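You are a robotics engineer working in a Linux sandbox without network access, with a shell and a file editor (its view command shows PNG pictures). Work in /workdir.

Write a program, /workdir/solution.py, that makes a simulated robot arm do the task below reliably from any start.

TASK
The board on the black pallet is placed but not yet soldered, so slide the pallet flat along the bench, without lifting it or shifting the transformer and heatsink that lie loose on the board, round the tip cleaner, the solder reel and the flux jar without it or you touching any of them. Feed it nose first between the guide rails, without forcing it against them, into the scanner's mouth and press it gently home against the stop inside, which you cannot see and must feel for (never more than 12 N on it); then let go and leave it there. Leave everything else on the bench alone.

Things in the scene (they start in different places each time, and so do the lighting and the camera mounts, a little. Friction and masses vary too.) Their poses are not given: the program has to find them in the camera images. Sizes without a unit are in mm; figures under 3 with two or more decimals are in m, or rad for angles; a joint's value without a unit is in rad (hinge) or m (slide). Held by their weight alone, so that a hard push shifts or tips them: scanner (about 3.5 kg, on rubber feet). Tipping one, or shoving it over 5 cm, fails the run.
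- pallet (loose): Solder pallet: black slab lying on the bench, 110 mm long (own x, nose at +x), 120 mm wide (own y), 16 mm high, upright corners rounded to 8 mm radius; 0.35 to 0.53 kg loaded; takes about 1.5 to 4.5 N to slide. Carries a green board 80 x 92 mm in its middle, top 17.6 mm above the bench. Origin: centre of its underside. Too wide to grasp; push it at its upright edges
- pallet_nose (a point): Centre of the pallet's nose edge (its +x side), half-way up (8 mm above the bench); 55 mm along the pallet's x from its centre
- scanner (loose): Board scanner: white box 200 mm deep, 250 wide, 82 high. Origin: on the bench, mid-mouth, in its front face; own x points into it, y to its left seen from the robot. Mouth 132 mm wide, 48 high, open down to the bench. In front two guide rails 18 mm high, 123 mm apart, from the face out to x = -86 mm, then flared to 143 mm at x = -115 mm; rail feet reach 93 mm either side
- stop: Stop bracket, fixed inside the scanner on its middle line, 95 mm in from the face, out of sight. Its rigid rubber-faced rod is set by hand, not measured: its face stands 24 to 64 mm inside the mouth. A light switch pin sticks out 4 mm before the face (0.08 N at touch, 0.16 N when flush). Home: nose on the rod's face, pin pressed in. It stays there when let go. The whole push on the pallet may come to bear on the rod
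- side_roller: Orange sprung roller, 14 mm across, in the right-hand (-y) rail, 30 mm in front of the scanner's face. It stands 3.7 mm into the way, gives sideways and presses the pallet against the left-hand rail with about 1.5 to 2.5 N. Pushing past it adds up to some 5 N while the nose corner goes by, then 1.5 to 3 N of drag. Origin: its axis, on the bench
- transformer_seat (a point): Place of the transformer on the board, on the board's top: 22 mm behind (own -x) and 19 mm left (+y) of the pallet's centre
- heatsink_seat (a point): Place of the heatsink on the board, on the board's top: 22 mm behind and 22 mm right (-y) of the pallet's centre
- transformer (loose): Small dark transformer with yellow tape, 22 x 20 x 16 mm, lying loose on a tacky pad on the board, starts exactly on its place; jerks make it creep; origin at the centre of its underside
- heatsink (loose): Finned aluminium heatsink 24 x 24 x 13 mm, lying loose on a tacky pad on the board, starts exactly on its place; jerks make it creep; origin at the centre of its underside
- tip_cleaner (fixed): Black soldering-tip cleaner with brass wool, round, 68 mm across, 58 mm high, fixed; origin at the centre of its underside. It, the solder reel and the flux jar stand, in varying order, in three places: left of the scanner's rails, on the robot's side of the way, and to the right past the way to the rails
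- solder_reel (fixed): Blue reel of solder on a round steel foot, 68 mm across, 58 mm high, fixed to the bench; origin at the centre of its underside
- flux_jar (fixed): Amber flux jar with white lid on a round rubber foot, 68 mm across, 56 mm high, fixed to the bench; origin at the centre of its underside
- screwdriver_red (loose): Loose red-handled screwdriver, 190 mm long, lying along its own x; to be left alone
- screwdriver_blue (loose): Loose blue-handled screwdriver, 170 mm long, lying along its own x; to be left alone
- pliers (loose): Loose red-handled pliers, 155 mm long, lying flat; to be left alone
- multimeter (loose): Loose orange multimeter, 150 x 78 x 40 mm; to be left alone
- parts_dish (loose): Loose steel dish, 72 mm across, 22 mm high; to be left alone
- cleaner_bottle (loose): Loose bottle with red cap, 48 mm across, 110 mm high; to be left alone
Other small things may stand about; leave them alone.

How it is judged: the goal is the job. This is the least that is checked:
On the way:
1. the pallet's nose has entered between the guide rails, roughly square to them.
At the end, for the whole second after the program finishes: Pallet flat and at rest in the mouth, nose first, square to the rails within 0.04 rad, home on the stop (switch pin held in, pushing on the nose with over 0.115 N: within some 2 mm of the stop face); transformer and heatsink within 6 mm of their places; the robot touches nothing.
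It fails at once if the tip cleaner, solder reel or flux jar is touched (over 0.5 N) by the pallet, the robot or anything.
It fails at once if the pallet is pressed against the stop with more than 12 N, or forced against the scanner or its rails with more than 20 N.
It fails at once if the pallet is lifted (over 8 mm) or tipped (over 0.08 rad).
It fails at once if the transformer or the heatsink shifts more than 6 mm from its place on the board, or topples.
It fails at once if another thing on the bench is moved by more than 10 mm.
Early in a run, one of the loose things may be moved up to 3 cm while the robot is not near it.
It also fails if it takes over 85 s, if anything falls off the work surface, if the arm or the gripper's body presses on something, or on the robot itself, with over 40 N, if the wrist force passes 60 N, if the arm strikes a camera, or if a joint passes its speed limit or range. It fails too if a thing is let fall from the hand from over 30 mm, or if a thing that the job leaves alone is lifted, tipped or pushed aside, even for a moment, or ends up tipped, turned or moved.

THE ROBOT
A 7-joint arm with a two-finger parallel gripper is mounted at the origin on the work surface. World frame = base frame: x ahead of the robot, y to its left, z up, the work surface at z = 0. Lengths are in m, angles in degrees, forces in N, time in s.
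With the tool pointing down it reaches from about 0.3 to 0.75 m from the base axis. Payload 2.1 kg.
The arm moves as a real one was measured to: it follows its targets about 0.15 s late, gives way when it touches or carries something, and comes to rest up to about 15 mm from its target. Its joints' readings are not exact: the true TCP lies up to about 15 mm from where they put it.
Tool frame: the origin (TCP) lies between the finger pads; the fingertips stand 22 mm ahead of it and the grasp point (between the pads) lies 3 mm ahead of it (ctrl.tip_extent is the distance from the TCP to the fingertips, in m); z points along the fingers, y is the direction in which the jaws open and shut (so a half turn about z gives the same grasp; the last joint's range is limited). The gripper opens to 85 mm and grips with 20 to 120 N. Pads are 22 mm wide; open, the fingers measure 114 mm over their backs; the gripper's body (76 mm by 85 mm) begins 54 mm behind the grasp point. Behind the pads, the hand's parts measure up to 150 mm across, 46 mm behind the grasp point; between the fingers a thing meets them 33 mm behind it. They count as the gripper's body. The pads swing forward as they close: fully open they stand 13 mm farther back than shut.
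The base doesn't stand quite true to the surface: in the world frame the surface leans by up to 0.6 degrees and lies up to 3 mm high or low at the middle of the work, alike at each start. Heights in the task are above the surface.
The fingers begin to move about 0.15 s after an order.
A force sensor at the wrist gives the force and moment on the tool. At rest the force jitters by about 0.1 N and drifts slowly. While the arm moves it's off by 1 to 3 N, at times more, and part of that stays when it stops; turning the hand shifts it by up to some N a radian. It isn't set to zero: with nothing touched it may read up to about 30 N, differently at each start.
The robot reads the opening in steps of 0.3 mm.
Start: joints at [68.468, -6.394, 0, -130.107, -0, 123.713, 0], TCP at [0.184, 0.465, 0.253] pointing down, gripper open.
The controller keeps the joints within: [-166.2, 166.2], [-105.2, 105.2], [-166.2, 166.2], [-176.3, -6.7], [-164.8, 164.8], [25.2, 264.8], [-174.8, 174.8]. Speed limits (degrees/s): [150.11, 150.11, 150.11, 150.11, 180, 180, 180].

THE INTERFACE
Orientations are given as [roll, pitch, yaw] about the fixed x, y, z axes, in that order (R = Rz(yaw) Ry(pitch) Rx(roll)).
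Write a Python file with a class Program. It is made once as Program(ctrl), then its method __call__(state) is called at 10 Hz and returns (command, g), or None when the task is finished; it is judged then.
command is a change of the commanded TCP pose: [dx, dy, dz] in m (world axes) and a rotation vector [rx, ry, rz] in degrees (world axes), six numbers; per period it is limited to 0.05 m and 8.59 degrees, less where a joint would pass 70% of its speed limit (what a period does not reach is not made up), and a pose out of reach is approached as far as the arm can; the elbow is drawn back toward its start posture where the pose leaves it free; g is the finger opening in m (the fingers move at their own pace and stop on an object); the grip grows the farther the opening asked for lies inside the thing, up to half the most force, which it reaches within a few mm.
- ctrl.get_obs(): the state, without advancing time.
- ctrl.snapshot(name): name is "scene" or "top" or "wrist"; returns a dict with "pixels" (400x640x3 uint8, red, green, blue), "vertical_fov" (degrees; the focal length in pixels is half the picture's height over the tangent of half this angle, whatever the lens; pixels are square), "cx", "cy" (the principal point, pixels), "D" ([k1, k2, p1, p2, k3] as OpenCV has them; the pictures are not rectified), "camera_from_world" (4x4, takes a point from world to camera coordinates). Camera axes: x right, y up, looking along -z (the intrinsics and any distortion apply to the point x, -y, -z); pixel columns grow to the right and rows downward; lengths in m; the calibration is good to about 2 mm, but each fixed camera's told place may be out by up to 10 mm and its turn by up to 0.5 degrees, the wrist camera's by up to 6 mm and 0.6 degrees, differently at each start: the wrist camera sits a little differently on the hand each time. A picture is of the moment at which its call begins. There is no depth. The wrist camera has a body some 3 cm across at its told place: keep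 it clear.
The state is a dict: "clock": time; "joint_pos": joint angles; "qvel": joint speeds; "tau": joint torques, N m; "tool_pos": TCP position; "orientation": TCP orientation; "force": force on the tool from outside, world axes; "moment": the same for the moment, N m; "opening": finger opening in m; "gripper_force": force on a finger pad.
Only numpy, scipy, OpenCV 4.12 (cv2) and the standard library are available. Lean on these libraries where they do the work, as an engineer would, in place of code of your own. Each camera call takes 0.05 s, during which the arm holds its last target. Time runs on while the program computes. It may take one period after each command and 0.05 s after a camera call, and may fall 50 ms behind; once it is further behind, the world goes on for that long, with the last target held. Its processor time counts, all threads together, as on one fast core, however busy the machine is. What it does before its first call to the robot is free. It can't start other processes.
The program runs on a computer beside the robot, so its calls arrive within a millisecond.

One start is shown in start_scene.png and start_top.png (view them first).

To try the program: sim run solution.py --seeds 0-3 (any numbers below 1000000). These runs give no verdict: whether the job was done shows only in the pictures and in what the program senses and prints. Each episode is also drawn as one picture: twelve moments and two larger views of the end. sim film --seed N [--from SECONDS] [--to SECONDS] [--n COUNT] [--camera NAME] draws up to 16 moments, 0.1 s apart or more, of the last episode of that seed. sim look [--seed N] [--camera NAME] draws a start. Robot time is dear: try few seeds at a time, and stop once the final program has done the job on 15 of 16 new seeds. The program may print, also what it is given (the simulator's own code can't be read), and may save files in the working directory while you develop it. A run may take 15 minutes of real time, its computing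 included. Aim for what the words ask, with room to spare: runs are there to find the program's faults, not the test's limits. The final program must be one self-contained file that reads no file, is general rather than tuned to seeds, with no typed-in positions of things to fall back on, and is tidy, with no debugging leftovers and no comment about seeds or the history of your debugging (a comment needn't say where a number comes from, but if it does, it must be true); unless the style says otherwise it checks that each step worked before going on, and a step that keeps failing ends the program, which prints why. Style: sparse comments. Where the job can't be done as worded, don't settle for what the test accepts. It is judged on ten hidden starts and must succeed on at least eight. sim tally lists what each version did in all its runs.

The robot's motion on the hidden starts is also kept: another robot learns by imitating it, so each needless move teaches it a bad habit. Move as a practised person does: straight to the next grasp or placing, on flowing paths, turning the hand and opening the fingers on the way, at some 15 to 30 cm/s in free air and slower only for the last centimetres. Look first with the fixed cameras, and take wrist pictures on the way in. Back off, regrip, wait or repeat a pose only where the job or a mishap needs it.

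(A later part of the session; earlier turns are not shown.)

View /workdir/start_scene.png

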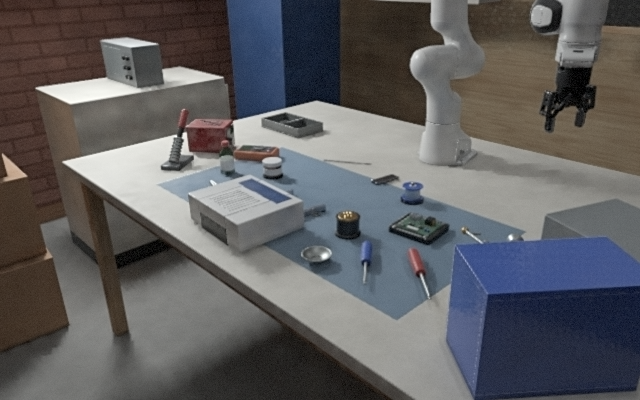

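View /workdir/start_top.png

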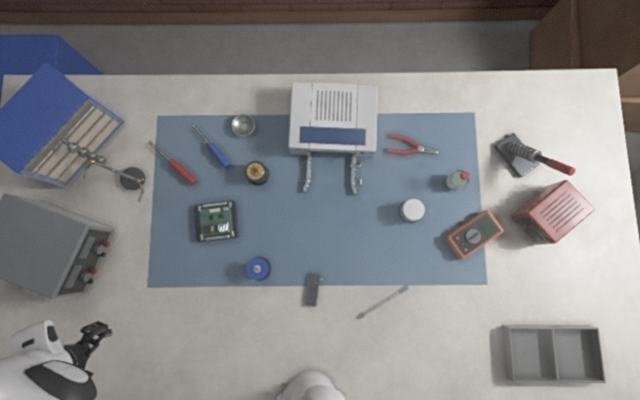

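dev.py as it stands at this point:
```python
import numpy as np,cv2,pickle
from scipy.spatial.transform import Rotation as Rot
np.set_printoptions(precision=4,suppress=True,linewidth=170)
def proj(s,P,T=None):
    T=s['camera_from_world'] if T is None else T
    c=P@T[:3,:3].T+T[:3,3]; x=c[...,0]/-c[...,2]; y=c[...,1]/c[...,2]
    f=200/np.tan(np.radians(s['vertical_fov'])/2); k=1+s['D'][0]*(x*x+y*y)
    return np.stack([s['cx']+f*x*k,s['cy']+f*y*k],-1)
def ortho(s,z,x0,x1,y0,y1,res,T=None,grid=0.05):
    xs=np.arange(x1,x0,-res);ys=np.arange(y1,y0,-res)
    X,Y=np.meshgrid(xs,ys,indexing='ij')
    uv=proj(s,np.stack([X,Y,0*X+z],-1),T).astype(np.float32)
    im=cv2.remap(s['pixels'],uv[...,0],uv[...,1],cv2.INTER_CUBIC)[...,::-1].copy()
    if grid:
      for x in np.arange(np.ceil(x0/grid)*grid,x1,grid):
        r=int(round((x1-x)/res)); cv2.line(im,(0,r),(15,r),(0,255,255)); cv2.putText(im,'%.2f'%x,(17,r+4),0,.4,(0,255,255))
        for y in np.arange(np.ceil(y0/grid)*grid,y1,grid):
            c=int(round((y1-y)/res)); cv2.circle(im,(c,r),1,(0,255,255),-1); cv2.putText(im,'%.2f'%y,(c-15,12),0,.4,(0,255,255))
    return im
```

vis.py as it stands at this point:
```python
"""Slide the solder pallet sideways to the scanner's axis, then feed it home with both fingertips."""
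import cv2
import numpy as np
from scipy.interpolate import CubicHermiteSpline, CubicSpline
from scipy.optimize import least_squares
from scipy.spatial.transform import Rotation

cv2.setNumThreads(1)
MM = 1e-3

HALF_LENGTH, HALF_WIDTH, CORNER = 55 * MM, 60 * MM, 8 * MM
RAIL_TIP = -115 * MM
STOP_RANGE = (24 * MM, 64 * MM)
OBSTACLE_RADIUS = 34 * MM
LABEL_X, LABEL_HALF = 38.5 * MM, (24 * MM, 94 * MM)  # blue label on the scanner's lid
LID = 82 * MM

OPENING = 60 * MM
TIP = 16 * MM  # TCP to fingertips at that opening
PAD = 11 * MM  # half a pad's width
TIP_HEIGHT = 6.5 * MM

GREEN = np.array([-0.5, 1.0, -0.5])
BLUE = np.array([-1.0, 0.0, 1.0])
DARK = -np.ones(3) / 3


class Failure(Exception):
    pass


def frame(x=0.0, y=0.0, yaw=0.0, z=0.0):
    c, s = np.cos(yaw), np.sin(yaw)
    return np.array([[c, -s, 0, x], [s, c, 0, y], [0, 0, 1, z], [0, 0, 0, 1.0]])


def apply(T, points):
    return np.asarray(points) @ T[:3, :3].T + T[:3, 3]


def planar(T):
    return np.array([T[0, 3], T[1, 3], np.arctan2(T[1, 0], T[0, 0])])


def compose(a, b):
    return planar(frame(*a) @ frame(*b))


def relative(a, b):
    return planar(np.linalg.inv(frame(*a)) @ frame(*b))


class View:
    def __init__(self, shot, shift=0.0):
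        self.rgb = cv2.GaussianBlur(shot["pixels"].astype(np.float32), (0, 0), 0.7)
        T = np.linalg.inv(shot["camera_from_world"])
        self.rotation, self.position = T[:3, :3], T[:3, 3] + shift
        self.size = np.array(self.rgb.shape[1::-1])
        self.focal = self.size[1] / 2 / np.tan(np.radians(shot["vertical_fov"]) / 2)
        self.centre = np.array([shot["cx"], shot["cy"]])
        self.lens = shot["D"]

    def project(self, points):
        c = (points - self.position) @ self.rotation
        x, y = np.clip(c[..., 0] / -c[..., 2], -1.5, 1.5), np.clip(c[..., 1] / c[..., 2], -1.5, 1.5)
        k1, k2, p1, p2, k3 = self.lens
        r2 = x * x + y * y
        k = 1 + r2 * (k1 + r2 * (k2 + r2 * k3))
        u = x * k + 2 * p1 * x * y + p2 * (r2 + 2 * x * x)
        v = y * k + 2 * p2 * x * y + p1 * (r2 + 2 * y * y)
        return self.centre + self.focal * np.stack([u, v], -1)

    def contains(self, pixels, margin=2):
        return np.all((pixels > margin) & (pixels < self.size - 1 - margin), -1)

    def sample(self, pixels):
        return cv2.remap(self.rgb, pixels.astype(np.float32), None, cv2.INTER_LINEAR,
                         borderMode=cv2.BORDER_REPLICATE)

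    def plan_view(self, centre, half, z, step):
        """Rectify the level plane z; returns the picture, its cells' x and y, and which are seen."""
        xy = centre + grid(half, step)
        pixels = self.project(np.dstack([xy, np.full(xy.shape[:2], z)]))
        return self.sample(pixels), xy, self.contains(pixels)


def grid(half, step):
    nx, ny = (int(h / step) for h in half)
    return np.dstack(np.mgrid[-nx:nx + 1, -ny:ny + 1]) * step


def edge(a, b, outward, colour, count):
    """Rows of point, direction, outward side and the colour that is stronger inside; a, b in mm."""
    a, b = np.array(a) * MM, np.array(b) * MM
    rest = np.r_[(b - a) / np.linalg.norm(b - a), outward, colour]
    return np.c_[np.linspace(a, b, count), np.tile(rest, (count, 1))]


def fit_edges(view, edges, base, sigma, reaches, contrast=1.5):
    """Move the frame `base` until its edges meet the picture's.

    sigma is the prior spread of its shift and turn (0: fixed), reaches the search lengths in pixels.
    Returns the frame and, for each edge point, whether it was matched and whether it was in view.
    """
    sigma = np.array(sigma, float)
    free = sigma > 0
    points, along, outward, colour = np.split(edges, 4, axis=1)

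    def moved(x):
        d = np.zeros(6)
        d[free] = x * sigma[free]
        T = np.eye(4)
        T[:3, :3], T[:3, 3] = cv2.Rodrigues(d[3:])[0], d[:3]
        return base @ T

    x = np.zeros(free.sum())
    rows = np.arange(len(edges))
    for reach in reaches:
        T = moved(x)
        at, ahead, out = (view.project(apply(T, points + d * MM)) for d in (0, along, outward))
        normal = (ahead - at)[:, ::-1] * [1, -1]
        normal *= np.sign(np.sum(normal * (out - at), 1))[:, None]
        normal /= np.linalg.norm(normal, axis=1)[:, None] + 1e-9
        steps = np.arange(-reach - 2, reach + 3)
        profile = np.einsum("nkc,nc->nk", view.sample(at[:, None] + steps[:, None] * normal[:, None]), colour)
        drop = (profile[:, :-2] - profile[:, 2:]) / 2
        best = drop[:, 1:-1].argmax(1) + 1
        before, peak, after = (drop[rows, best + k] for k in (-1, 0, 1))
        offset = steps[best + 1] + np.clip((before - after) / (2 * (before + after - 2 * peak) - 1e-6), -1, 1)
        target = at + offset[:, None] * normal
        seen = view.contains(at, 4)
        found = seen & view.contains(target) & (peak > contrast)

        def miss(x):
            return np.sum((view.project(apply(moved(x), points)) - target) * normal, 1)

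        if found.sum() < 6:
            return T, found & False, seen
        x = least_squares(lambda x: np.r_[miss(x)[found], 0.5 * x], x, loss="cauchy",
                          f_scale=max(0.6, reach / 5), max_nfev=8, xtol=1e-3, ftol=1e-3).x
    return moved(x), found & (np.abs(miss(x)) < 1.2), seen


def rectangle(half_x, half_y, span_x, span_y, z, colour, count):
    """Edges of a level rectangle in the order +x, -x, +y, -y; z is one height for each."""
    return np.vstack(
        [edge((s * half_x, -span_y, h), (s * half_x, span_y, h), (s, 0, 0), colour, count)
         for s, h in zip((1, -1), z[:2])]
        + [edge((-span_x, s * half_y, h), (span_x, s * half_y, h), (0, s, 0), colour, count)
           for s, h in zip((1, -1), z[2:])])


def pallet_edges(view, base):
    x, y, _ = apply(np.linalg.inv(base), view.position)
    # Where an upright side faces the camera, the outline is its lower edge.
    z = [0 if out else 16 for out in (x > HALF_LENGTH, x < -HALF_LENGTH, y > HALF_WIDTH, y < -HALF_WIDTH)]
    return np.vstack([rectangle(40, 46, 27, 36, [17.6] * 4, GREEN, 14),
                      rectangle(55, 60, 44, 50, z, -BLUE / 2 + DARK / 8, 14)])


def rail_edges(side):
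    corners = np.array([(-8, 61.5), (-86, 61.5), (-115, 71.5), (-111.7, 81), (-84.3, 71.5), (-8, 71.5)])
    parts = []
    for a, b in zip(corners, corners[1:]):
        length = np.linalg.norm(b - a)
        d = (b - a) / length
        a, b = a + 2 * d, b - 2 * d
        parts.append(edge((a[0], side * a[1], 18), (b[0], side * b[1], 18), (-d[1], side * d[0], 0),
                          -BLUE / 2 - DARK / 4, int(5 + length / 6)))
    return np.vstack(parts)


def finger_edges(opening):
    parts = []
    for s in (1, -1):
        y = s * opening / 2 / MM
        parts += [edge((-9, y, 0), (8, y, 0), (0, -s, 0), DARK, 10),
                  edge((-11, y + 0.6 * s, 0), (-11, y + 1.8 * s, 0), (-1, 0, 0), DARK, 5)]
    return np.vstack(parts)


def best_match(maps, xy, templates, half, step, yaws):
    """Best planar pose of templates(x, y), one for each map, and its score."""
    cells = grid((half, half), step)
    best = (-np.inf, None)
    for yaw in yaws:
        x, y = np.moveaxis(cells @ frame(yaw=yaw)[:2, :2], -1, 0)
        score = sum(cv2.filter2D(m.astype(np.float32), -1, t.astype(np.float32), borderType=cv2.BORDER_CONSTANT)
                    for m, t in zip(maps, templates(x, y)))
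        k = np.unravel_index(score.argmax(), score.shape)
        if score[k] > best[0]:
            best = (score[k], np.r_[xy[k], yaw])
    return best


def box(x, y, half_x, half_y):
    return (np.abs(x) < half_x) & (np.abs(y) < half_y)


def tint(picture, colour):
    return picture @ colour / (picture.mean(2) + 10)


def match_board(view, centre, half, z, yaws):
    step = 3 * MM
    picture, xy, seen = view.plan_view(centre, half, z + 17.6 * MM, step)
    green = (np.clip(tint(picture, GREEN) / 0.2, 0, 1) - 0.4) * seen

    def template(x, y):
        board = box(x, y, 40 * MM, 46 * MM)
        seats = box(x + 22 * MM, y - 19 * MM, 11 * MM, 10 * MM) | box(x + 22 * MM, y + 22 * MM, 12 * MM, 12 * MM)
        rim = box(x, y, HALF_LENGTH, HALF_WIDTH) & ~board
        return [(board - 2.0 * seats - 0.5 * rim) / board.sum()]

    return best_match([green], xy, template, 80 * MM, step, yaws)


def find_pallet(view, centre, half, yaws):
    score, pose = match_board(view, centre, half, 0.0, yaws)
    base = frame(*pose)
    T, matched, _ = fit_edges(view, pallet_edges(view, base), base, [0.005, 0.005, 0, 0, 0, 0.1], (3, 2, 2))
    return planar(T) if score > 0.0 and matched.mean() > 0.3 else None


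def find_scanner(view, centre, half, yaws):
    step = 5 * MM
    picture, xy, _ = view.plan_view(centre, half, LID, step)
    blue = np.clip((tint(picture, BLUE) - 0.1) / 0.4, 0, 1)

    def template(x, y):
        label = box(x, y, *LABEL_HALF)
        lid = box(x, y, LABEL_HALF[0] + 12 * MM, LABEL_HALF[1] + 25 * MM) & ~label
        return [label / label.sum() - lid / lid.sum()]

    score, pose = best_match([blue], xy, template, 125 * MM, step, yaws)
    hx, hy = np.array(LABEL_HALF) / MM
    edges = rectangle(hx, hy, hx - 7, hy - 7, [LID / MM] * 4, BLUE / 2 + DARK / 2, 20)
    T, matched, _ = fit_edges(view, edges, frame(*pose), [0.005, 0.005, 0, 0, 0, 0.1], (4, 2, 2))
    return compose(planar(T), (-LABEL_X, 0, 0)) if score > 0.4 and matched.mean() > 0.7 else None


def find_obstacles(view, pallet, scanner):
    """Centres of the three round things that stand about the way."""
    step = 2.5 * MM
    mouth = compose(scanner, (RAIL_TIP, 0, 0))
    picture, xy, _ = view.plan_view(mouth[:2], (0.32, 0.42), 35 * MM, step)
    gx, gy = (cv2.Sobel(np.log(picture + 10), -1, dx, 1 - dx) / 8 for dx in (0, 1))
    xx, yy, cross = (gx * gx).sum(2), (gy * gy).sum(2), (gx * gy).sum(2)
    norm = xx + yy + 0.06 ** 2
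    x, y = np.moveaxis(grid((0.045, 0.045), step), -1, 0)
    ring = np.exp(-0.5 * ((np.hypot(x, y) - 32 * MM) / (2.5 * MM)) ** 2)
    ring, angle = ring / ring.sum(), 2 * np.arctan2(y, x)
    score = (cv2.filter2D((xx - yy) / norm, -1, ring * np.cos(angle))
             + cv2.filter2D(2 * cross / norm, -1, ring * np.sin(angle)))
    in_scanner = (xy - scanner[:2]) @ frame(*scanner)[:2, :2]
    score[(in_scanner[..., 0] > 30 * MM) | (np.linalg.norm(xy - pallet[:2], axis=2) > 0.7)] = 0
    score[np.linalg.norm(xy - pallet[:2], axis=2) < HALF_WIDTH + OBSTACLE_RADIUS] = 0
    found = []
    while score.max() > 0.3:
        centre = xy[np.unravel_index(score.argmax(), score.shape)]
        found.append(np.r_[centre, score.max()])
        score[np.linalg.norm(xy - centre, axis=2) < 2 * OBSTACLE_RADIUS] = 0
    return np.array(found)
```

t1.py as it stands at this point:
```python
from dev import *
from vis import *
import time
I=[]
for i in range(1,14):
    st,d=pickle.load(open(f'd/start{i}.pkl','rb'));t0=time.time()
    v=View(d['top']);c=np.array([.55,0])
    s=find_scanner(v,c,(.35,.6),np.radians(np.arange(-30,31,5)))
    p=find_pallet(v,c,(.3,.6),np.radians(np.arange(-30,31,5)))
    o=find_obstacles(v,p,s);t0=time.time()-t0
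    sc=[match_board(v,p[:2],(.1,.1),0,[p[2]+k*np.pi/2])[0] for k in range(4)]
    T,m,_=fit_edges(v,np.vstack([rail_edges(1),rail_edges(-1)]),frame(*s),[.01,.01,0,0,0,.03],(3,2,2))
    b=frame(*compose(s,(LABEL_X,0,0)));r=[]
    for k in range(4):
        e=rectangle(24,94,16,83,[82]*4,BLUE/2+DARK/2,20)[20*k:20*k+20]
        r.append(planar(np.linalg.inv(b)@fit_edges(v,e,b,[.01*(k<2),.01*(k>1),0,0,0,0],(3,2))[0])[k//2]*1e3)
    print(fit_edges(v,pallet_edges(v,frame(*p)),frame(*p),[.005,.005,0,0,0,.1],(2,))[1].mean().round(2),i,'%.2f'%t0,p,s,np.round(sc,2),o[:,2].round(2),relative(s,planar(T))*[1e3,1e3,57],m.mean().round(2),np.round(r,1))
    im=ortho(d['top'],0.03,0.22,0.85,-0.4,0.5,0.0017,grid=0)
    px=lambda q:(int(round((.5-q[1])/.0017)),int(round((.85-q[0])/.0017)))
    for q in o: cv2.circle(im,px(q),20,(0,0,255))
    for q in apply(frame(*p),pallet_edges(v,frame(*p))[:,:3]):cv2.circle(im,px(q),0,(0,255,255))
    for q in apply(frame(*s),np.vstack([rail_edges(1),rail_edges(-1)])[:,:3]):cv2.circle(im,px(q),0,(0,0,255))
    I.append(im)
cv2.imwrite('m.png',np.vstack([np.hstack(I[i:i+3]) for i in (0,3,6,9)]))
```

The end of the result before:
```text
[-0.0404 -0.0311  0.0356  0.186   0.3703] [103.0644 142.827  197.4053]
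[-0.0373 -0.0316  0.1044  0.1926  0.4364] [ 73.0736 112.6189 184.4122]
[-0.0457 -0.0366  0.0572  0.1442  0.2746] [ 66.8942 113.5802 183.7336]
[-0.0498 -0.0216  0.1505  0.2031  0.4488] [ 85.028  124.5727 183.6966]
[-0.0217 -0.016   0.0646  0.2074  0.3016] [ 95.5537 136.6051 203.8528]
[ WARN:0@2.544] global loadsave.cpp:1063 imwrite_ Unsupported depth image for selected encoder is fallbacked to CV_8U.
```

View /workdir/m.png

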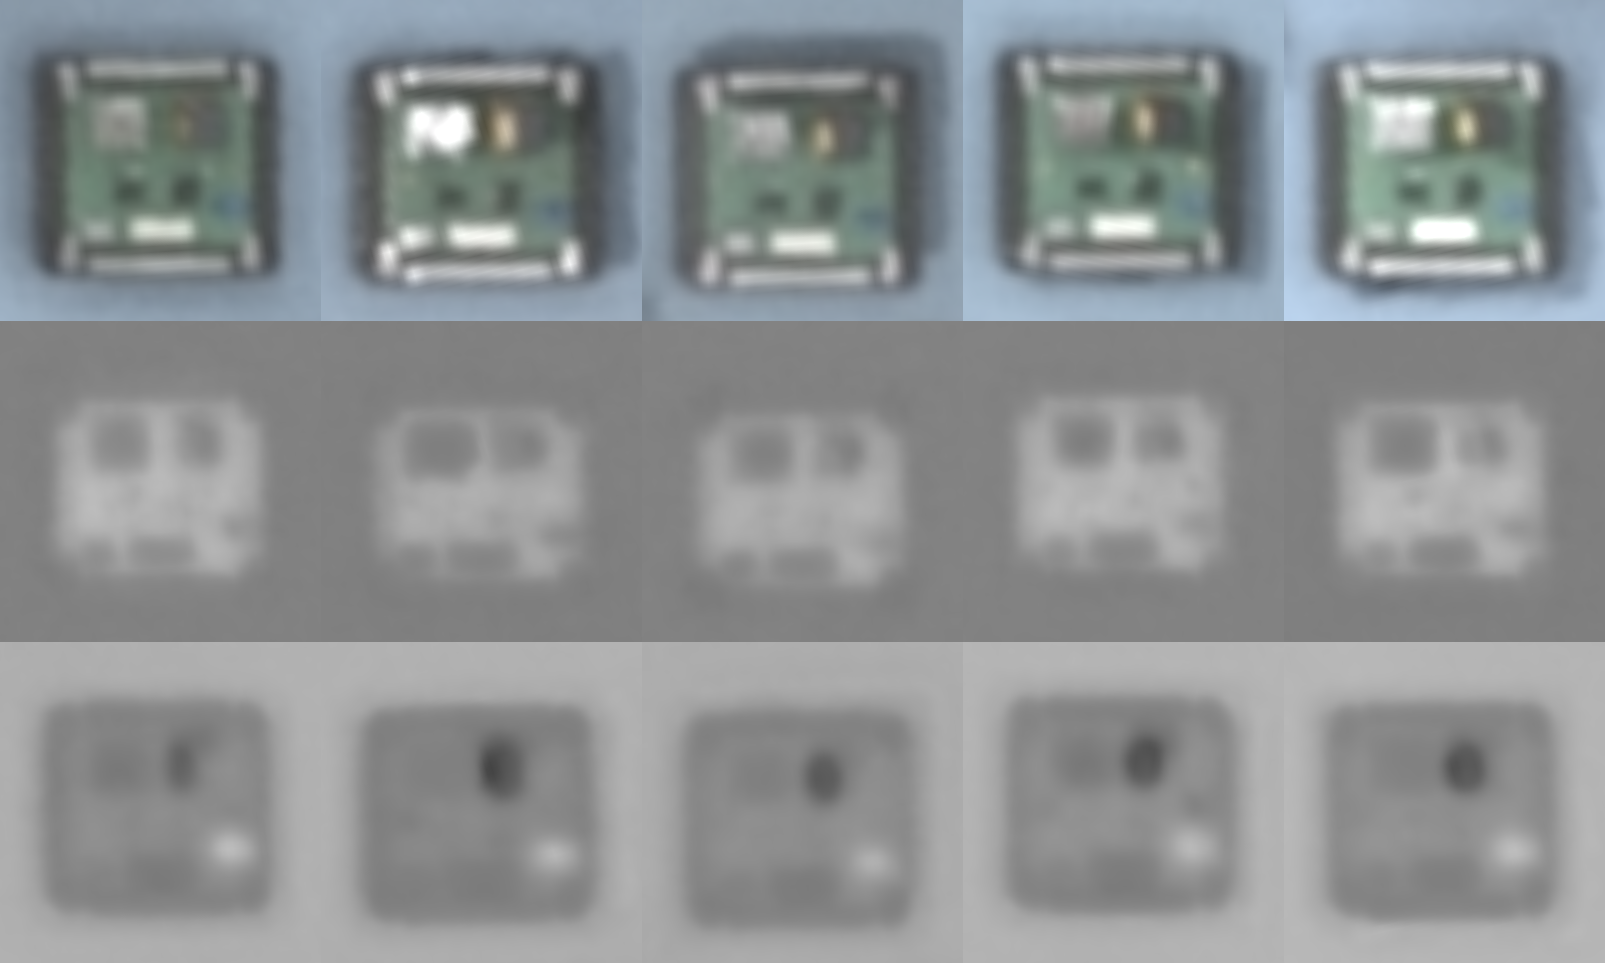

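```bash
cd /workdir; python3 - <<'E'
s=open('vis.py').read()
def rep(a,b):
    global s
    assert a in s,a
    s=s.replace(a,b)
rep('''GREEN = np.array([-0.5, 1.0, -0.5])
BLUE = np.array([-1.0, 0.0, 1.0])
DARK = -np.ones(3) / 3
''','''BRIGHT, GREEN, BLUE = np.eye(3)  # channels of a View: log brightness and two tints
''')
rep('''    def __init__(self, shot, shift=0.0):
        self.rgb = cv2.GaussianBlur(shot["pixels"].astype(np.float32), (0, 0), 0.7)
''','''    def __init__(self, shot, shift=0.0):
        r, g, b = cv2.split(cv2.GaussianBlur(shot["pixels"].astype(np.float32), (0, 0), 0.7))
        grey = (r + g + b) / 3 + 10
        self.channels = cv2.merge([grey / grey.mean(), (g - (r + b) / 2) / grey, (b - r) / grey])
''')
rep('log brightness','brightness')
rep('np.array(self.rgb.shape[1::-1])','np.array(grey.shape[::-1])')
rep('cv2.remap(self.rgb','cv2.remap(self.channels')
rep('contrast=1.5','contrast=0.01')
a=s.index('def pallet_edges');b=s.index('def rail_edges')
s=s[:a]+'''def pallet_edges(view, base):
    x, y, _ = apply(np.linalg.inv(base), view.position)
    # Where an upright side faces the camera, the outline is its lower edge.
    z = [0 if out else 16 for out in (x > HALF_LENGTH, x < -HALF_LENGTH, y > HALF_WIDTH, y < -HALF_WIDTH)]
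    return np.vstack([rectangle(40, 46, 27, 36, [17.6] * 4, GREEN + BRIGHT / 4, 14),
                      rectangle(55, 60, 44, 50, z, -BLUE / 2 - BRIGHT / 4, 14)])


def coarse_pallet_edges():
    """What stays sharp from afar: the two bright bars, and the dark rim beside the board."""
    parts = []
    for s in (1, -1):
        parts += [edge((s * 54.5, -28, 18), (s * 54.5, 28, 18), (s, 0, 0), BRIGHT, 10),
                  edge((s * 46.5, -28, 18), (s * 46.5, 28, 18), (-s, 0, 0), BRIGHT, 10),
                  edge((-27, s * 46, 17.6), (27, s * 46, 17.6), (0, s, 0), BRIGHT, 10),
                  edge((-44, s * 60, 12), (44, s * 60, 12), (0, s, 0), -BRIGHT, 10)]
    return np.vstack(parts)


'''+s[b:]
rep('-BLUE / 2 - DARK / 4, int','BRIGHT / 4 - BLUE / 2, int')
rep('y = s * opening / 2 / MM','y = s * (opening / 2 / MM + 0.4)')
rep(', DARK, 10)',', -BRIGHT, 10)');rep(', DARK, 5)',', -BRIGHT, 5)')
a=s.index('def tint');b=s.index('def match_board');s=s[:a]+s[b:]
rep('''    green = (np.clip(tint(picture, GREEN) / 0.2, 0, 1) - 0.4) * seen
''','''    green = picture @ GREEN
    green = (np.clip((green - np.median(green)) / 0.1, 0, 1) - 0.4) * seen
''')
rep('return [(board - 2.0 * seats - 0.5 * rim) / board.sum()]','return (board - 2.0 * seats - 0.5 * rim) / board.sum()')
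rep('best_match([green]','best_match(green');rep('best_match([blue]','best_match(blue')
rep('return [label / label.sum() - lid / lid.sum()]','return label / label.sum() - lid / lid.sum()')
rep('''def best_match(maps, xy, templates, half, step, yaws):
    """Best planar pose of templates(x, y), one for each map, and its score."""''','''def best_match(picture, xy, template, half, step, yaws):
    """Score and planar pose of the best place for the weights template(x, y)."""''')
rep('''        score = sum(cv2.filter2D(m.astype(np.float32), -1, t.astype(np.float32), borderType=cv2.BORDER_CONSTANT)
                    for m, t in zip(maps, templates(x, y)))
''','''        score = cv2.filter2D(picture.astype(np.float32), -1, template(x, y), borderType=cv2.BORDER_CONSTANT)
''')
rep('''    base = frame(*pose)
    T, matched, _ = fit_edges(view, pallet_edges(view, base), base, [0.005, 0.005, 0, 0, 0, 0.1], (3, 2, 2))
    return planar(T) if score > 0.0 and matched.mean() > 0.3 else None
''','''    T, matched, _ = fit_edges(view, coarse_pallet_edges(), frame(*pose), [0.005, 0.005, 0, 0, 0, 0.1], (2, 2, 1))
    return planar(T) if score > 0.1 and matched.mean() > 0.8 else None
''')
rep('np.clip((tint(picture, BLUE) - 0.1) / 0.4, 0, 1)','np.clip(picture @ BLUE / 0.25, 0, 1)')
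rep('BLUE / 2 + DARK / 2','BLUE - BRIGHT')
rep('(24 * MM, 94 * MM)','(24.5 * MM, 94 * MM)');rep('38.5 * MM','38.7 * MM')
rep('''cv2.Sobel(np.log(picture + 10), -1, dx, 1 - dx) / 8''','''cv2.Sobel(picture, -1, dx, 1 - dx) / 8''')
rep('''    gx, gy = (''','''    picture[..., 0] = np.log(picture[..., 0])
    gx, gy = (''')
rep('0.06 ** 2','0.035 ** 2')
open('vis.py','w').write(s)
E
sed -i 's/BLUE\/2+DARK\/2/BLUE-BRIGHT/; s/v,pallet_edges(v,frame(\*p)),frame/v,coarse_pallet_edges(),frame/' t1.py; python3 t1.py && python3 t2.py | awk 'NR>4 && NR%3==0'
```

```text
1.0 1 0.78 [ 0.479   0.2999 -0.0448] [ 0.6712 -0.0434  0.1067] [0.47 0.33 0.33 0.32] [0.86 0.85 0.76 0.31] [-0.1968  0.4592  0.0085] 0.99 [-0.3  0.2 -0.4  0.5]
0.85 2 0.74 [ 0.5065  0.308  -0.2182] [ 0.6793 -0.1056 -0.1039] [0.37 0.23 0.27 0.2 ] [0.9  0.86 0.71 0.35 0.32 0.31] [-0.8125 -0.1328 -0.0175] 0.96 [-0.1  0.1  0.1 -0.1]
0.9 3 0.65 [ 0.4746  0.2841 -0.1692] [ 0.6695 -0.1179  0.0225] [0.45 0.3  0.31 0.25] [0.89 0.84 0.72 0.46 0.31] [-0.7868  0.1252 -0.0394] 0.98 [ 0.1 -0.1  0.3 -0.3]
0.95 4 0.65 [ 0.4972  0.2877 -0.1718] [ 0.6811 -0.0872 -0.1082] [0.42 0.28 0.3  0.25] [0.85 0.85 0.77 0.36 0.31 0.3 ] [ 0.6178 -0.1612 -0.0445] 0.98 [-0.1  0.1 -0.9  0.9]
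0.88 5 0.67 [ 0.4745  0.2859 -0.2255] [ 0.6839 -0.0672 -0.0592] [0.46 0.33 0.31 0.28] [0.9  0.85 0.74] [-0.0591  0.2456 -0.0897] 0.98 [-0.  -0.  -0.5  0.4]
0.96 6 0.65 [ 0.5162  0.2988 -0.0785] [ 0.6783 -0.1035 -0.0266] [0.4  0.25 0.29 0.22] [0.9  0.83 0.68 0.31] [-0.6016  0.0504  0.1581] 0.99 [ 0.4 -0.4  0.1 -0.1]
0.91 7 0.65 [0.4823 0.3103 0.1623] [ 0.6802 -0.0596 -0.0632] [0.4  0.25 0.27 0.22] [0.9  0.86 0.71 0.38 0.37 0.36 0.3 ] [-0.3656  0.3775  0.3221] 0.98 [ 0.  -0.  -0.4  0.4]
0.89 8 0.70 [ 0.5134  0.283  -0.0684] [ 0.6741 -0.0577  0.0649] [0.4  0.28 0.29 0.24] [0.91 0.89 0.67 0.41 0.4  0.3  0.3 ] [-0.9593  0.1078  0.1277] 0.98 [-0.1  0.1 -0.1  0.1]
0.89 9 0.68 [0.5154 0.3199 0.2054] [ 0.6956 -0.1021  0.0622] [0.46 0.29 0.31 0.27] [0.9  0.82 0.73 0.33] [-0.3462  0.3105 -0.0183] 0.97 [-0.   0.  -0.1  0.1]
0.95 10 0.67 [0.4924 0.2788 0.1578] [ 0.6847 -0.1109 -0.0897] [0.4  0.26 0.29 0.22] [0.87 0.87 0.66 0.41 0.39 0.34 0.3 ] [-0.387   0.4936  0.2395] 0.98 [-0.   0.  -0.7  0.6]
0.89 11 0.67 [ 0.4659  0.3148 -0.1847] [ 0.6573 -0.089  -0.1131] [0.38 0.24 0.28 0.22] [0.85 0.84 0.81 0.3 ] [0.471  0.3125 0.0027] 0.97 [-0.2  0.2 -0.6  0.6]
0.88 12 0.68 [ 0.4873  0.2874 -0.1961] [ 0.6703 -0.0473 -0.083 ] [0.45 0.32 0.32 0.29] [0.88 0.85 0.81 0.39] [-1.1211  0.305  -0.0495] 0.98 [ 0.3 -0.3 -0.1  0.1]
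0.82 13 0.72 [ 0.4836  0.3254 -0.2388] [ 0.6977 -0.0547 -0.0619] [0.42 0.26 0.32 0.26] [0.89 0.87 0.72] [-1.3889  0.9594  0.2895] 1.0 [ 0.4 -0.4  0.8 -0.7]
15 0.060003 [0. 0. 0.] 0.0
23 0.060003 [0. 0. 0.] 0.0
32 0.060003 [-0.  0.  0.] 0.0
37 0.060003 [0. 0. 0.] 0.0
52 0.060003 [0. 0. 0.] 0.0
3 fly 0 [556.0753 286.4034 -50.3823] [-0.1  0.3 -2. ] 56 59 [-380.1  164.9  283.6] 0.042 
12 fly 0 [543.0004 291.7431 -44.1265] [ 4.5 -3.1 -0.5] 50 112 [-191.1  141.2  200.4] 0.051 
21 fly 0 [486.31   290.1829  -2.1804] [ 0.5 -0.2 -1.6] 38 70 [ -8.2 100.5  84.6] 0.048 
29 down 0 [498.0079 290.4138  -2.0364] [ 1.5  0.1 -1.5] 52 66 [-23.  102.3  63.4] 0.041 
36 down 0 [498.7815 289.9704   5.5152] [-0.3 -1.4 -1.5] 59 59 [-22.5 102.3  24.8] 0.031 
47 touch 0 [498.6386 290.1153   5.3519] [-0.3 -1.3 -1.5] 58 58 [-23.6 101.8  17.6] 0.037 
62 touch 0 [498.3377 290.4058   5.251 ] [-0.5 -1.6 -1.5] 56 56 [-24.  101.1   3.2] 0.036 
76 hold 0 [498.1988 290.4029   4.9961] [-0.4 -1.6 -1.4] 56 56 [-23.8 101.    1.2] 0.037 
85 up 0 [498.383  290.3106   5.2433] [-0.4 -1.6 -1.5] 54 54 [-20.1 104.5   4.6] 0.030 
92 contact 0 [498.2924 290.1878   5.0551] [-0.5 -1.8 -1.5] 56 56 [-16.9 100.    4.5] 0.031 
100 push 0 [497.5569 290.3192   4.4929] [-0.6 -1.8 -1.5] 73 74 [-17.5  71.9   3.3] 0.035 
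106 push 0 [496.765  283.6578   4.3246] [-0.7 -1.7 -2.7] 72 76 [-17.6  67.8   2.9] 0.041 
112 push 0 [496.9788 248.6489   4.0128] [-0.6 -1.7 -2.1] 73 76 [-17.6  67.8   2.8] 0.034 
118 push 0 [496.6613 198.049    3.6547] [-0.7 -1.5 -1. ] 72 76 [-17.6  67.8   2.8] 0.035 
124 push 0 [495.9688 139.126    3.2776] [-0.8 -1.4  0.3] 73 76 [-17.5  67.8   3. ] 0.035 
130 push 0 [495.6347  78.3014   2.8244] [-0.7 -1.3  1.7] 73 76 [-17.5  67.9   3.4] 0.033 [590.6975  -2.6273   5.9026] 0 0
136 push 0 [495.3159  23.0029   2.5435] [-0.8 -1.2  3. ] 74 76 [-17.6  67.9   3.9] 0.035 [590.4336  -5.1162   6.0136] 5 23
142 push 0 [495.0087 -19.3643   2.3823] [-0.9 -1.1  4. ] 74 76 [-17.6  67.8   4.3] 0.034 [584.0935  -3.9467   5.9477] 6 27
148 push 0 [494.8136 -42.2668   2.3276] [-0.9 -1.1  4.5] 73 76 [-17.6  67.9   4.4] 0.034 [588.7497  -4.7367   5.938 ] 10 28
153 push 0 [494.7768 -44.6662   2.3062] [-0.8 -1.1  4.5] 73 76 [-17.7  67.9   4.5] 0.037 [587.7206  -4.4952   5.9829] 11 25
159 lift 0 [494.9485 -45.6871   2.7966] [-1.1 -1.4  4.5] 79 79 [-7.3 70.4 31.5] 0.035 [601.9245  -8.5645   6.1768] 36 39
165 turn 0 [495.3007 -46.9367   3.5074] [-1.6 -1.7  4.4] 80 80 [-10.9  75.8  74.5] 0.042 [601.9927 -10.3667   7.1313] 53 53
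171 turn 0 [495.226  -48.0499   1.9795] [ 0.2 -1.7  4.7] 87 112 [-55.   38.4  75.3] 0.036 [562.7714  -1.6421   5.8726] 11 60
177 turn 0 [500.4524 -43.9021 -12.1088] [ 0.  -1.2  4.9] 46 100 [-108.5   -8.9   91.6] 0.046 [590.7239  -2.6333   5.9021] 0 0
```

```bash
cd /workdir; python3 - <<'E'
s=open('vis.py').read()
def rep(a,b):
    global s
    assert a in s,a
    s=s.replace(a,b)
rep('CubicHermiteSpline, CubicSpline','BPoly, CubicSpline')
rep('OPENING = 60','OPENING = 50');rep('TIP = 16','TIP = 19')
rep('TIP_HEIGHT = 6.5 * MM\n','''TIP_HEIGHT = 6.5 * MM
HAND_HALF = (20 * MM, 65 * MM)  # footprint of the hand below the obstacles' tops
STANDOFF = 9 * MM
TOUCH_SPEED = 0.025
PUSH_LIMIT = 10.5
LAG = 0.26
''')
rep('matched.mean() > 0.8','matched.mean() > 0.6')
a=s.index('    in_scanner = ');
s=s[:a]+'''    score[((xy - scanner[:2]) @ frame(*scanner)[:2, 0]) > 30 * MM] = 0
    score[np.linalg.norm(xy - pallet[:2], axis=2) < HALF_WIDTH + OBSTACLE_RADIUS] = 0
    found = []
    while score.max() > 0.5:
        found.append(xy[np.unravel_index(score.argmax(), score.shape)])
        score[np.linalg.norm(xy - found[-1], axis=2) < 2 * OBSTACLE_RADIUS] = 0
    return np.array(found) if len(found) >= 3 else None


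def gaps(poses, points, centre, half):
    """Distance of each point from a box that sits at `centre` in each of the poses."""
    d = points[None] - poses[:, None, :2]
    c, s = np.cos(poses[:, 2:]), np.sin(poses[:, 2:])
    q = np.abs(np.dstack([c * d[..., 0] + s * d[..., 1], c * d[..., 1] - s * d[..., 0]]) - centre) - half
    return np.linalg.norm(np.maximum(q, 0), axis=2) + np.minimum(q.max(2), 0)


def plan_slide(start, obstacles):
    """Pallet poses, in the scanner's frame, from `start` sideways to the front of the rails."""
    u = np.linspace(0, 1, 41)
    basis = CubicSpline(np.linspace(0, 1, 6), np.eye(6), bc_type="natural")(u)
    tips = np.array([(-115, 71.5), (-111.7, 81), (-115, -71.5)]) * MM
    core = (HALF_LENGTH - CORNER, HALF_WIDTH - CORNER)
    goal = RAIL_TIP - HALF_LENGTH - 20 * MM

    def poses(v):
        return np.c_[basis @ np.r_[start[0], v[:5]], start[1] * (1 - u), basis @ np.r_[start[2], v[5:], 0]]

    def clearances(p):
        return (gaps(p, obstacles, 0, core) - CORNER - OBSTACLE_RADIUS,
                gaps(p, obstacles, (0, HALF_WIDTH + PAD), HAND_HALF[::-1]) - OBSTACLE_RADIUS,
                gaps(p, tips, 0, core) - CORNER)

    def cost(v):
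        p = poses(v)
        d = np.diff(p, axis=0)
        # Two fingers hold the pallet only while it travels nearly square to the pushed edge.
        drift = np.arctan2(d[:, 0], -d[:, 1]) - (p[1:, 2] + p[:-1, 2]) / 2
        short = [np.maximum(want - gap, 0).ravel() / (3 * MM)
                 for want, gap in zip((35 * MM, 25 * MM, 20 * MM), clearances(p))]
        return np.concatenate([drift / 0.1, d[:, 2] / d[:, 1] / 2.5, [(p[-1, 0] - goal) / (3 * MM)], *short])

    guess = np.r_[np.linspace(start[0], goal, 6)[1:], np.linspace(start[2], 0, 6)[1:-1]]
    path = poses(least_squares(cost, guess, x_scale=[0.01] * 5 + [0.1] * 4, max_nfev=20, ftol=1e-3).x)
    if min(gap[2:].min() for gap in clearances(path)) < 8 * MM:
        raise Failure("no clear way for the pallet to the rails")
    return path


def ease(u):
    u = np.clip(u, 0, 1)
    return u * u * (3 - 2 * u)


def bezier(points, u):
    return BPoly(np.array(points)[:, None], [0, 1])(u)


class Arm:
    """Makes the point between the fingertips follow references (x, y, z, yaw), hand upright."""

    def __init__(self, state):
        self.read(state)
        self.reference = np.r_[self.hand[:3, 3], planar(self.hand)[2]]
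        self.position = np.array(state["tool_pos"])
        self.rotation = Rotation.from_euler("xyz", state["orientation"], degrees=True)
        self.times, self.history = [self.clock], [self.reference]
        self.trim = np.zeros(4)
        self.friction = np.zeros(2)

    def read(self, state):
        self.clock, self.force, self.opening = state["clock"], np.array(state["force"]), state["opening"]
        self.hand = np.eye(4)
        self.hand[:3, :3] = Rotation.from_euler("xyz", state["orientation"], degrees=True).as_matrix() * [1, -1, -1]
        self.hand[:3, 3] = state["tool_pos"] - TIP * self.hand[:3, 2]

    def command(self, reference, dt, trim_gain=(1, 1, 1, 1)):
        step = reference - self.reference
        due = [np.interp(self.clock - LAG, self.times, column) for column in np.transpose(self.history[-len(self.times):])]
        error = due - np.r_[self.hand[:3, 3], planar(self.hand)[2]]
        speed = np.linalg.norm(step[:3]) / dt
        error[:3] -= step[:3] * (step[:3] @ error[:3]) / (dt * dt * (speed ** 2 + 0.05 ** 2))
        error[3] /= 1 + (step[3] / dt / 0.2) ** 2
        limit = np.array([0.012, 0.012, 0.012, 0.04])
        self.trim = np.clip(self.trim + 1.2 * dt * error * trim_gain, -limit, limit)

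        # Friction in the first two joints holds the hand back by a few mm, whichever way they turn.
        outward = np.r_[reference[:2], 0] / np.hypot(*reference[:2])
        across = np.cross([0, 0, 1], outward)
        turn = np.array([step[:3] @ across, step[:3] @ outward - 0.6 * step[2]])
        self.friction += (np.sign(turn) - self.friction) * (1 - np.exp(-np.abs(turn) / (2 * MM)))
        lead = self.friction @ [1.5 * across, 4.5 * outward - [0, 0, 3.1]] * MM + [0, 0, 2.3 * MM]

        target = reference + self.trim
        move = target[:3] + lead + [0, 0, TIP] - self.position
        move *= min(1, 0.048 / (np.linalg.norm(move) + 1e-9))
        twist = (Rotation.from_euler("xyz", [np.pi, 0, target[3]]) * self.rotation.inv()).as_rotvec(degrees=True)
        twist *= min(1, 8.5 / (np.linalg.norm(twist) + 1e-9))
        self.position = self.position + move
        self.rotation = Rotation.from_rotvec(twist, degrees=True) * self.rotation
        self.reference = reference
        self.times.append(self.clock)
        self.history.append(reference)
        return np.r_[move, twist], OPENING


class Program:
    """Poses named *_top are as the top camera has them; the others are in the arm's own reckoning."""

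    def __init__(self, ctrl):
        self.ctrl = ctrl
        self.arm = None
        self.dt = 0.1
        self.speed = 0.0
        self.top_to_arm = np.zeros(3)
        self.bench = 0.0
        self.camera_shifts = []
        self.pallet_seen = self.rail_seen = -np.inf
        self.job = self.run()

    def __call__(self, state):
        self.arm = self.arm or Arm(state)
        self.arm.read(state)
        self.dt = 0.1
        try:
            return next(self.job, None)
        except Failure as reason:
            print(f"Stopped: {reason}")
            return None

    def run(self):
        yield from self.survey()
        yield from self.approach()
        yield from self.slide()
        yield from self.go_behind()
        problem = yield from self.feed()
        yield from self.withdraw()
        if problem:
            raise Failure(problem)
        print("Pallet is home on the stop.")

    # Looking

    @property
    def scanner(self):
        return compose(self.top_to_arm, self.scanner_top)

    def picture(self, name):
        self.arm.read(self.ctrl.get_obs())
        self.dt += 0.05
        return self.ctrl.snapshot(name)

    def survey(self):
        work, yaws = np.array([0.55, 0.0]), np.radians(np.arange(-24, 25, 8))
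        for _ in range(3):
            view = View(self.picture("top"))
            self.scanner_top = find_scanner(view, work, (0.35, 0.5), yaws)
            self.pallet_top = find_pallet(view, work, (0.3, 0.55), yaws)
            if self.scanner_top is not None and self.pallet_top is not None:
                self.obstacles_top = find_obstacles(view, self.pallet_top, self.scanner_top)
                if self.obstacles_top is not None:
                    self.pallet = self.pallet_top.copy()
                    return
            yield np.zeros(6), OPENING
        raise Failure("the top camera does not show the scanner, the pallet and the three obstacles")

    def align(self, pose_top, pose, gain, turn_gain):
        """Draw the map from top camera to arm toward a pose known in both."""
        mapped = compose(self.top_to_arm, pose_top)
        mapped += (pose - mapped) * [gain, gain, turn_gain]
        self.top_to_arm = planar(frame(*mapped) @ np.linalg.inv(frame(*pose_top)))

    def look_top(self):
        """Refresh the scanner; returns the pallet as the top camera sees it, or None."""
        view = View(self.picture("top"))
        scanner = find_scanner(view, self.scanner_top[:2], (0.15, 0.18), [self.scanner_top[2]])
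        if scanner is not None:
            self.scanner_top = scanner
        guess = relative(self.top_to_arm, self.pallet)
        return find_pallet(view, guess[:2], (0.11, 0.11), [guess[2]])

    def wrist_view(self, calibrate=False):
        shot = self.picture("wrist")
        hand = self.arm.hand
        view = View(shot)
        if calibrate and abs(self.arm.opening - OPENING) < 1.5 * MM:
            T, matched, _ = fit_edges(view, finger_edges(self.arm.opening), hand, [0.006] * 3 + [0] * 3,
                                      (18, 18, 5, 3), 0.03)
            shift = (hand[:3, 3] - T[:3, 3]) @ hand[:3, :3]
            if matched.mean() > 0.9 and np.abs(shift).max() < 12 * MM:
                self.camera_shifts.append(shift)
        if self.camera_shifts:
            view.position = view.position + hand[:3, :3] @ np.median(self.camera_shifts, 0)
        return view

    def look_wrist(self, carried=False, search=False):
        """Measure the pallet and the bench's height under it, and the left rail when it is in view."""
        view = self.wrist_view(calibrate=len(self.camera_shifts) < 4)
        hand = self.arm.hand
        view.size[1] = view.project(apply(hand, (-PAD, 0, 0)))[1]
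        if carried:
            self.pallet = compose(planar(hand), self.in_hand)
        guess = self.pallet
        if search:
            guess = match_board(view, guess[:2], (0.11, 0.11), self.bench, [guess[2]])[1]
        base = frame(*guess, self.bench)
        T, matched, seen = fit_edges(view, pallet_edges(view, base), base,
                                     [0.005, 0.005, 0.008, 0.012, 0.012, 0.04], (10, 4, 2))
        board_sides = matched[:56].reshape(4, -1).sum(1) > 3
        if board_sides.sum() < 3 or matched.sum() < 0.75 * seen.sum() or not self.camera_shifts:
            return False
        self.pallet, self.pallet_seen = planar(T), self.arm.clock
        self.bench += 0.7 * (T[2, 3] - self.bench)
        self.in_hand = relative(planar(hand), self.pallet)
        self.look_rail(view, T)
        return True

    def look_rail(self, view, pallet):
        flare = (-100 * MM, 71 * MM, 0)
        base = pallet @ frame(*relative(self.pallet, compose(self.scanner, flare)))
        edges = rail_edges(1)
        edges[:, :3] -= flare
        seen = view.contains(view.project(apply(base, edges[:, :3])), 10)
        if seen.sum() < 15:
            return
        long = seen.sum() > 45
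        T, matched, seen = fit_edges(view, edges, base, [0.006, 0.006, 0, 0, 0, 0.02 * long], (20, 12, 4, 2))
        if matched.sum() >= max(13, 0.75 * seen.sum()):
            self.align(compose(self.scanner_top, flare), planar(T), 0.6, 0.3 * long)
            self.rail_seen = self.arm.clock

    # Moving

    def stance(self, pallet, offset, height=TIP_HEIGHT):
        """Hand reference at the planar `offset` from a pallet pose."""
        x, y, yaw = compose(pallet, offset)
        return np.array([x, y, self.bench + height, yaw])

    def follow(self, route, look, top_speed, end_speed, accel=0.6, brake=0.3):
        """Travel along route(u), u from 0 to 1, which is asked for afresh after every look(u)."""
        samples, u = np.linspace(0, 1, 41), 0.0
        while u < 1:
            look(u)
            points = route(samples)
            length = np.r_[0, np.cumsum(np.linalg.norm(np.diff(points, axis=0) * [1, 1, 1, 0.12], axis=1))]
            done = np.interp(u, samples, length)
            self.speed = min(top_speed(done), self.speed + accel * self.dt,
                             end_speed + (length[-1] - done) / (brake + self.dt))
            u = np.interp(done + self.speed * self.dt, length, samples)
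            yield self.arm.command(np.array([np.interp(u, samples, column) for column in points.T]), self.dt)

    def approach(self):
        start = self.arm.reference
        aim = self.pallet.copy()
        self.path = None
        locked = False

        def beside(distance, height=TIP_HEIGHT):
            return self.stance(aim, (0, HALF_WIDTH + PAD + distance, np.pi / 2), height)

        def route(u):
            above = beside(40 * MM, 0.11)
            points = bezier([start, (start + above) / 2, above, beside(28 * MM), beside(STANDOFF)], u)
            points[:, 3] = start[3] + (above[3] - start[3]) * ease(u / 0.7)
            return points

        def look(u):
            nonlocal locked
            if locked and u > 0.6 and self.path is None:
                self.replan(self.look_top(), first=True)
            elif u > 0.05:
                locked = self.look_wrist(search=not locked)
            aim[:] += 0.6 * (self.pallet - aim)
            if u > 0.8 and (self.path is None or self.arm.clock - self.pallet_seen > 0.7):
                raise Failure("the cameras lost the pallet on the way to it")

        yield from self.follow(route, look, lambda done: 0.27, TOUCH_SPEED)

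    def replan(self, pallet_top, first=False):
        if pallet_top is None:
            return
        if first:
            self.align(pallet_top, self.pallet, 1, 0.7)
        self.obstacles = apply(np.linalg.inv(frame(*self.scanner_top)), np.c_[self.obstacles_top, [0] * len(self.obstacles_top)])[:, :2]
        self.path = plan_slide(relative(self.scanner_top, pallet_top), self.obstacles)
        self.planned_for = self.scanner_top

    def slide(self):
        start = self.arm.reference
        offset = np.array([0, HALF_WIDTH + PAD, np.pi / 2])
        ticks = 0

        def route(u):
            scanner = self.scanner
            points = np.array([self.stance(compose(scanner, pose), offset) for pose in self.path])
            return np.vstack([start, points[1:]])

        def look(u):
            nonlocal ticks
            ticks += 1
            if ticks % 3 == 0 and u > 0.15 and self.rail_seen < 0:
                pallet_top = self.look_top()
                if pallet_top is not None:
                    self.align(pallet_top, compose(planar(self.arm.hand), self.in_hand), 0.6, 0.3)
            elif self.look_wrist(carried=u > 0.06) and u > 0.06:
                held = relative(self.pallet, planar(self.arm.hand))
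                offset[:2] += 0.4 * (held[:2] - offset[:2])
                if abs(held[0]) > 18 * MM:
                    raise Failure("the pallet slipped along the fingers")
            if self.arm.clock - self.pallet_seen > 1.5:
                raise Failure("the wrist camera lost the pallet")

        yield from self.follow(route, look, lambda done: TOUCH_SPEED if done < STANDOFF + 4 * MM else 0.11,
                               0.012, accel=0.15, brake=0.4)
        for _ in range(15):
            self.look_wrist(carried=True)
            if relative(self.scanner, self.pallet)[1] < 2.5 * MM:
                break
            yield self.arm.command(self.stance(compose(self.scanner, self.path[-1]), offset), self.dt)
        _, aside, skew = relative(self.scanner, self.pallet)
        if abs(aside) > 9 * MM or abs(skew) > 0.1:
            raise Failure("the pallet did not come to lie square in front of the rails")

    def go_behind(self):
        self.arm.trim[:2] = 0
        start = self.arm.reference
        pallet = self.pallet.copy()
        self.speed = 0.0
        self.sidestep = 0.0

        def behind(distance, height=TIP_HEIGHT):
            return self.stance(self.pallet, (-HALF_LENGTH - PAD - distance, self.sidestep, 0), height)

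        def beside(distance, height):
            return self.stance(pallet, (0, HALF_WIDTH + PAD + distance, np.pi / 2), height)

        def route(u):
            points = bezier([start, beside(28 * MM, 10 * MM), beside(12 * MM, 0.115),
                             behind(12 * MM, 0.115), behind(24 * MM), behind(STANDOFF)], u)
            points[:, 3] = start[3] + (points[-1, 3] - start[3]) * ease((u - 0.16) / 0.66)
            return points

        def look(u):
            if 0.03 < u < 0.36:
                self.look_wrist()

        yield from self.follow(route, look, lambda done: 0.15, TOUCH_SPEED)

    def feed(self):
        """Push the pallet along the rails until it stalls; returns what went wrong, if anything."""
        arm, scanner = self.arm, self.scanner
        axis = frame(*scanner)[:3, 0]
        reach = 2 * HALF_LENGTH + PAD
        first = relative(scanner, self.pallet)
        x = first[0] - STANDOFF
        log, idle = [], []
        while True:
            nose = relative(scanner, planar(arm.hand))[0] + reach
            travel = nose - HALF_LENGTH - first[0]
            if travel < -3 * MM or not idle:
                idle.append(arm.force)
            push = (np.median(idle[-4:], 0) - arm.force) @ axis
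            log.append((nose, push))
            if nose > 10 * MM:
                drag = np.median([f for n, f in log[:-2] if n > -5 * MM][-12:] or [push])
                stalled = nose - log[-3][0] < 0.8 * MM
                if stalled and push > min(drag + 2.5, PUSH_LIMIT) or push > PUSH_LIMIT + 1:
                    break
            elif push > 16:
                break
            if x + HALF_LENGTH > STOP_RANGE[1] + 25 * MM:
                return "no stop was felt inside the scanner"
            wanted = np.interp(x + HALF_LENGTH, np.array([-120, -90, -75, -50, -40, -5, 15]) * MM,
                               [0.035, 0.035, 0.06, 0.06, 0.035, 0.035, 0.011])
            self.speed = min(wanted, self.speed + 0.1 * self.dt) if x > first[0] + 3 * MM else TOUCH_SPEED
            x += self.speed * self.dt
            fade = 1 - ease((x - first[0]) / (35 * MM))
            pose = compose(scanner, (x, first[1] * fade, first[2] * fade))
            free = float(nose < RAIL_TIP + 10 * MM)
            yield arm.command(self.stance(pose, (-HALF_LENGTH - PAD, self.sidestep, 0)), self.dt, (0, free, 1, free))
        if not STOP_RANGE[0] - 8 * MM < nose < STOP_RANGE[1] + 8 * MM:
            return f"the pallet stuck with its nose {nose / MM:.0f} mm inside the mouth"
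        return None

    def withdraw(self):
        here = planar(self.arm.hand)
        start = self.stance(here, (0, 0, 0))
        points = [start, self.stance(here, (-25 * MM, 0, 0), 10 * MM), self.stance(here, (-45 * MM, 0, 0), 0.07)]
        self.speed = 0.0
        yield from self.follow(lambda u: bezier(points, u), lambda u: None, lambda done: 0.15, 0.03, accel=0.4, brake=0.1)
        for _ in range(3):
            yield self.arm.command(self.arm.reference, self.dt)
'''
s=s.replace('np.transpose(self.history[-len(self.times):])','np.transpose(self.history)')
open('solution.py','w').write(s)
E
cat > tail.py <<'E'

import pickle,time,zlib
_P=Program
class Program(_P):
    def __init__(s,c):
        s.L=[];s.shots=[]
        class C:
            get_obs=staticmethod(c.get_obs)
            def snapshot(_,n):
                st=c.get_obs();x=c.snapshot(n);s.shots.append((n,st,x));return x
        super().__init__(C()); s.c=c
    def __call__(s,st):
        t=time.process_time()
        try: r=super().__call__(st)
        except Exception:
            import traceback;traceback.print_exc();r=None
        g=s.job.gi_yieldfrom; ph=g.gi_code.co_name if g is not None else 'end'
        e=dict(st=st,ph=ph,cpu=time.process_time()-t,ref=s.arm.reference.copy(),trim=s.arm.trim.copy(),hand=s.arm.hand.copy(),clock=s.arm.clock,cmd=r and r[0])
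        for k in ('pallet','bench','top_to_arm','scanner_top','pallet_seen','rail_seen','path','obstacles','camera_shifts','sidestep'): e[k]=pickle.loads(pickle.dumps(getattr(s,k,None)))
        s.L.append(e)
        if EXTRA and ph=='feed' and len(s.L)%8==0: s.ctrl.snapshot('wrist')
        if r is None:
            s.ctrl.snapshot('top');s.ctrl.snapshot('wrist')
            n='d/r_%08x'%zlib.crc32(s.shots[0][2]['pixels'].tobytes());print('LOG',n)
            pickle.dump(s.L,open(n+'.log','wb'))
            for k in range(0,len(s.shots),70): pickle.dump(s.shots[k:k+70],open(n+'.sh%d'%(k//70),'wb'))
        return r
E
cat > go.sh <<'E'
(cat solution.py; echo "EXTRA=${2:-0}"; cat tail.py) > devrun.py
sim run devrun.py --seeds $1 | tee out.txt
awk '/^seed [0-9]+: /{s=$2;sub(":","",s)} /LOG d/{system("rm -f d/run"s".*; for f in "$2".*; do mv $f d/run"s".${f##*.}; done")}' out.txt
E
cat > show.py <<'E'
import sys
from dev import *
from solution import *
L=pickle.load(open(f'd/run{sys.argv[1]}.log','rb'));k=int(sys.argv[2]) if len(sys.argv)>2 else 1
T=[e['clock'] for e in L];R=np.array([e['ref'] for e in L]);F0=L[0]['st']['force']
print('shift',np.array(L[-1]['camera_shifts'])*1e3)
for i,e in enumerate(L):
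    if i%k: continue
    S=compose(e['top_to_arm'],e['scanner_top']);h=relative(S,planar(e['hand']));p=relative(S,e['pallet']);ih=relative(e['pallet'],planar(e['hand']))
    due=np.array([np.interp(e['clock']-LAG,T,c) for c in R.T]);err=(due-np.r_[e['hand'][:3,3],planar(e['hand'])[2]])*[1e3,1e3,1e3,57.3]
    f=lambda a:' '.join('%6.1f'%x for x in a);m=[1e3,1e3,57.3]
    print('%5.2f %-6s %3d h%s z%5.1f b%5.1f |p%s|ih%s|e%s|F%s|S%s %s%s'%(e['clock'],e['ph'][:6],e['cpu']*1e3,f(h*m),(e['hand'][2,3]-e['bench'])*1e3,e['bench']*1e3,f(p*m),f(ih*m),f(err),f((e['st']['force']-F0)@frame(*S)[:3,:3]),f(S*m),'P'*(e['pallet_seen']==e['clock']),'R'*(e['rail_seen']==e['clock'])))
E
bash go.sh 1 1; python3 show.py 1
```

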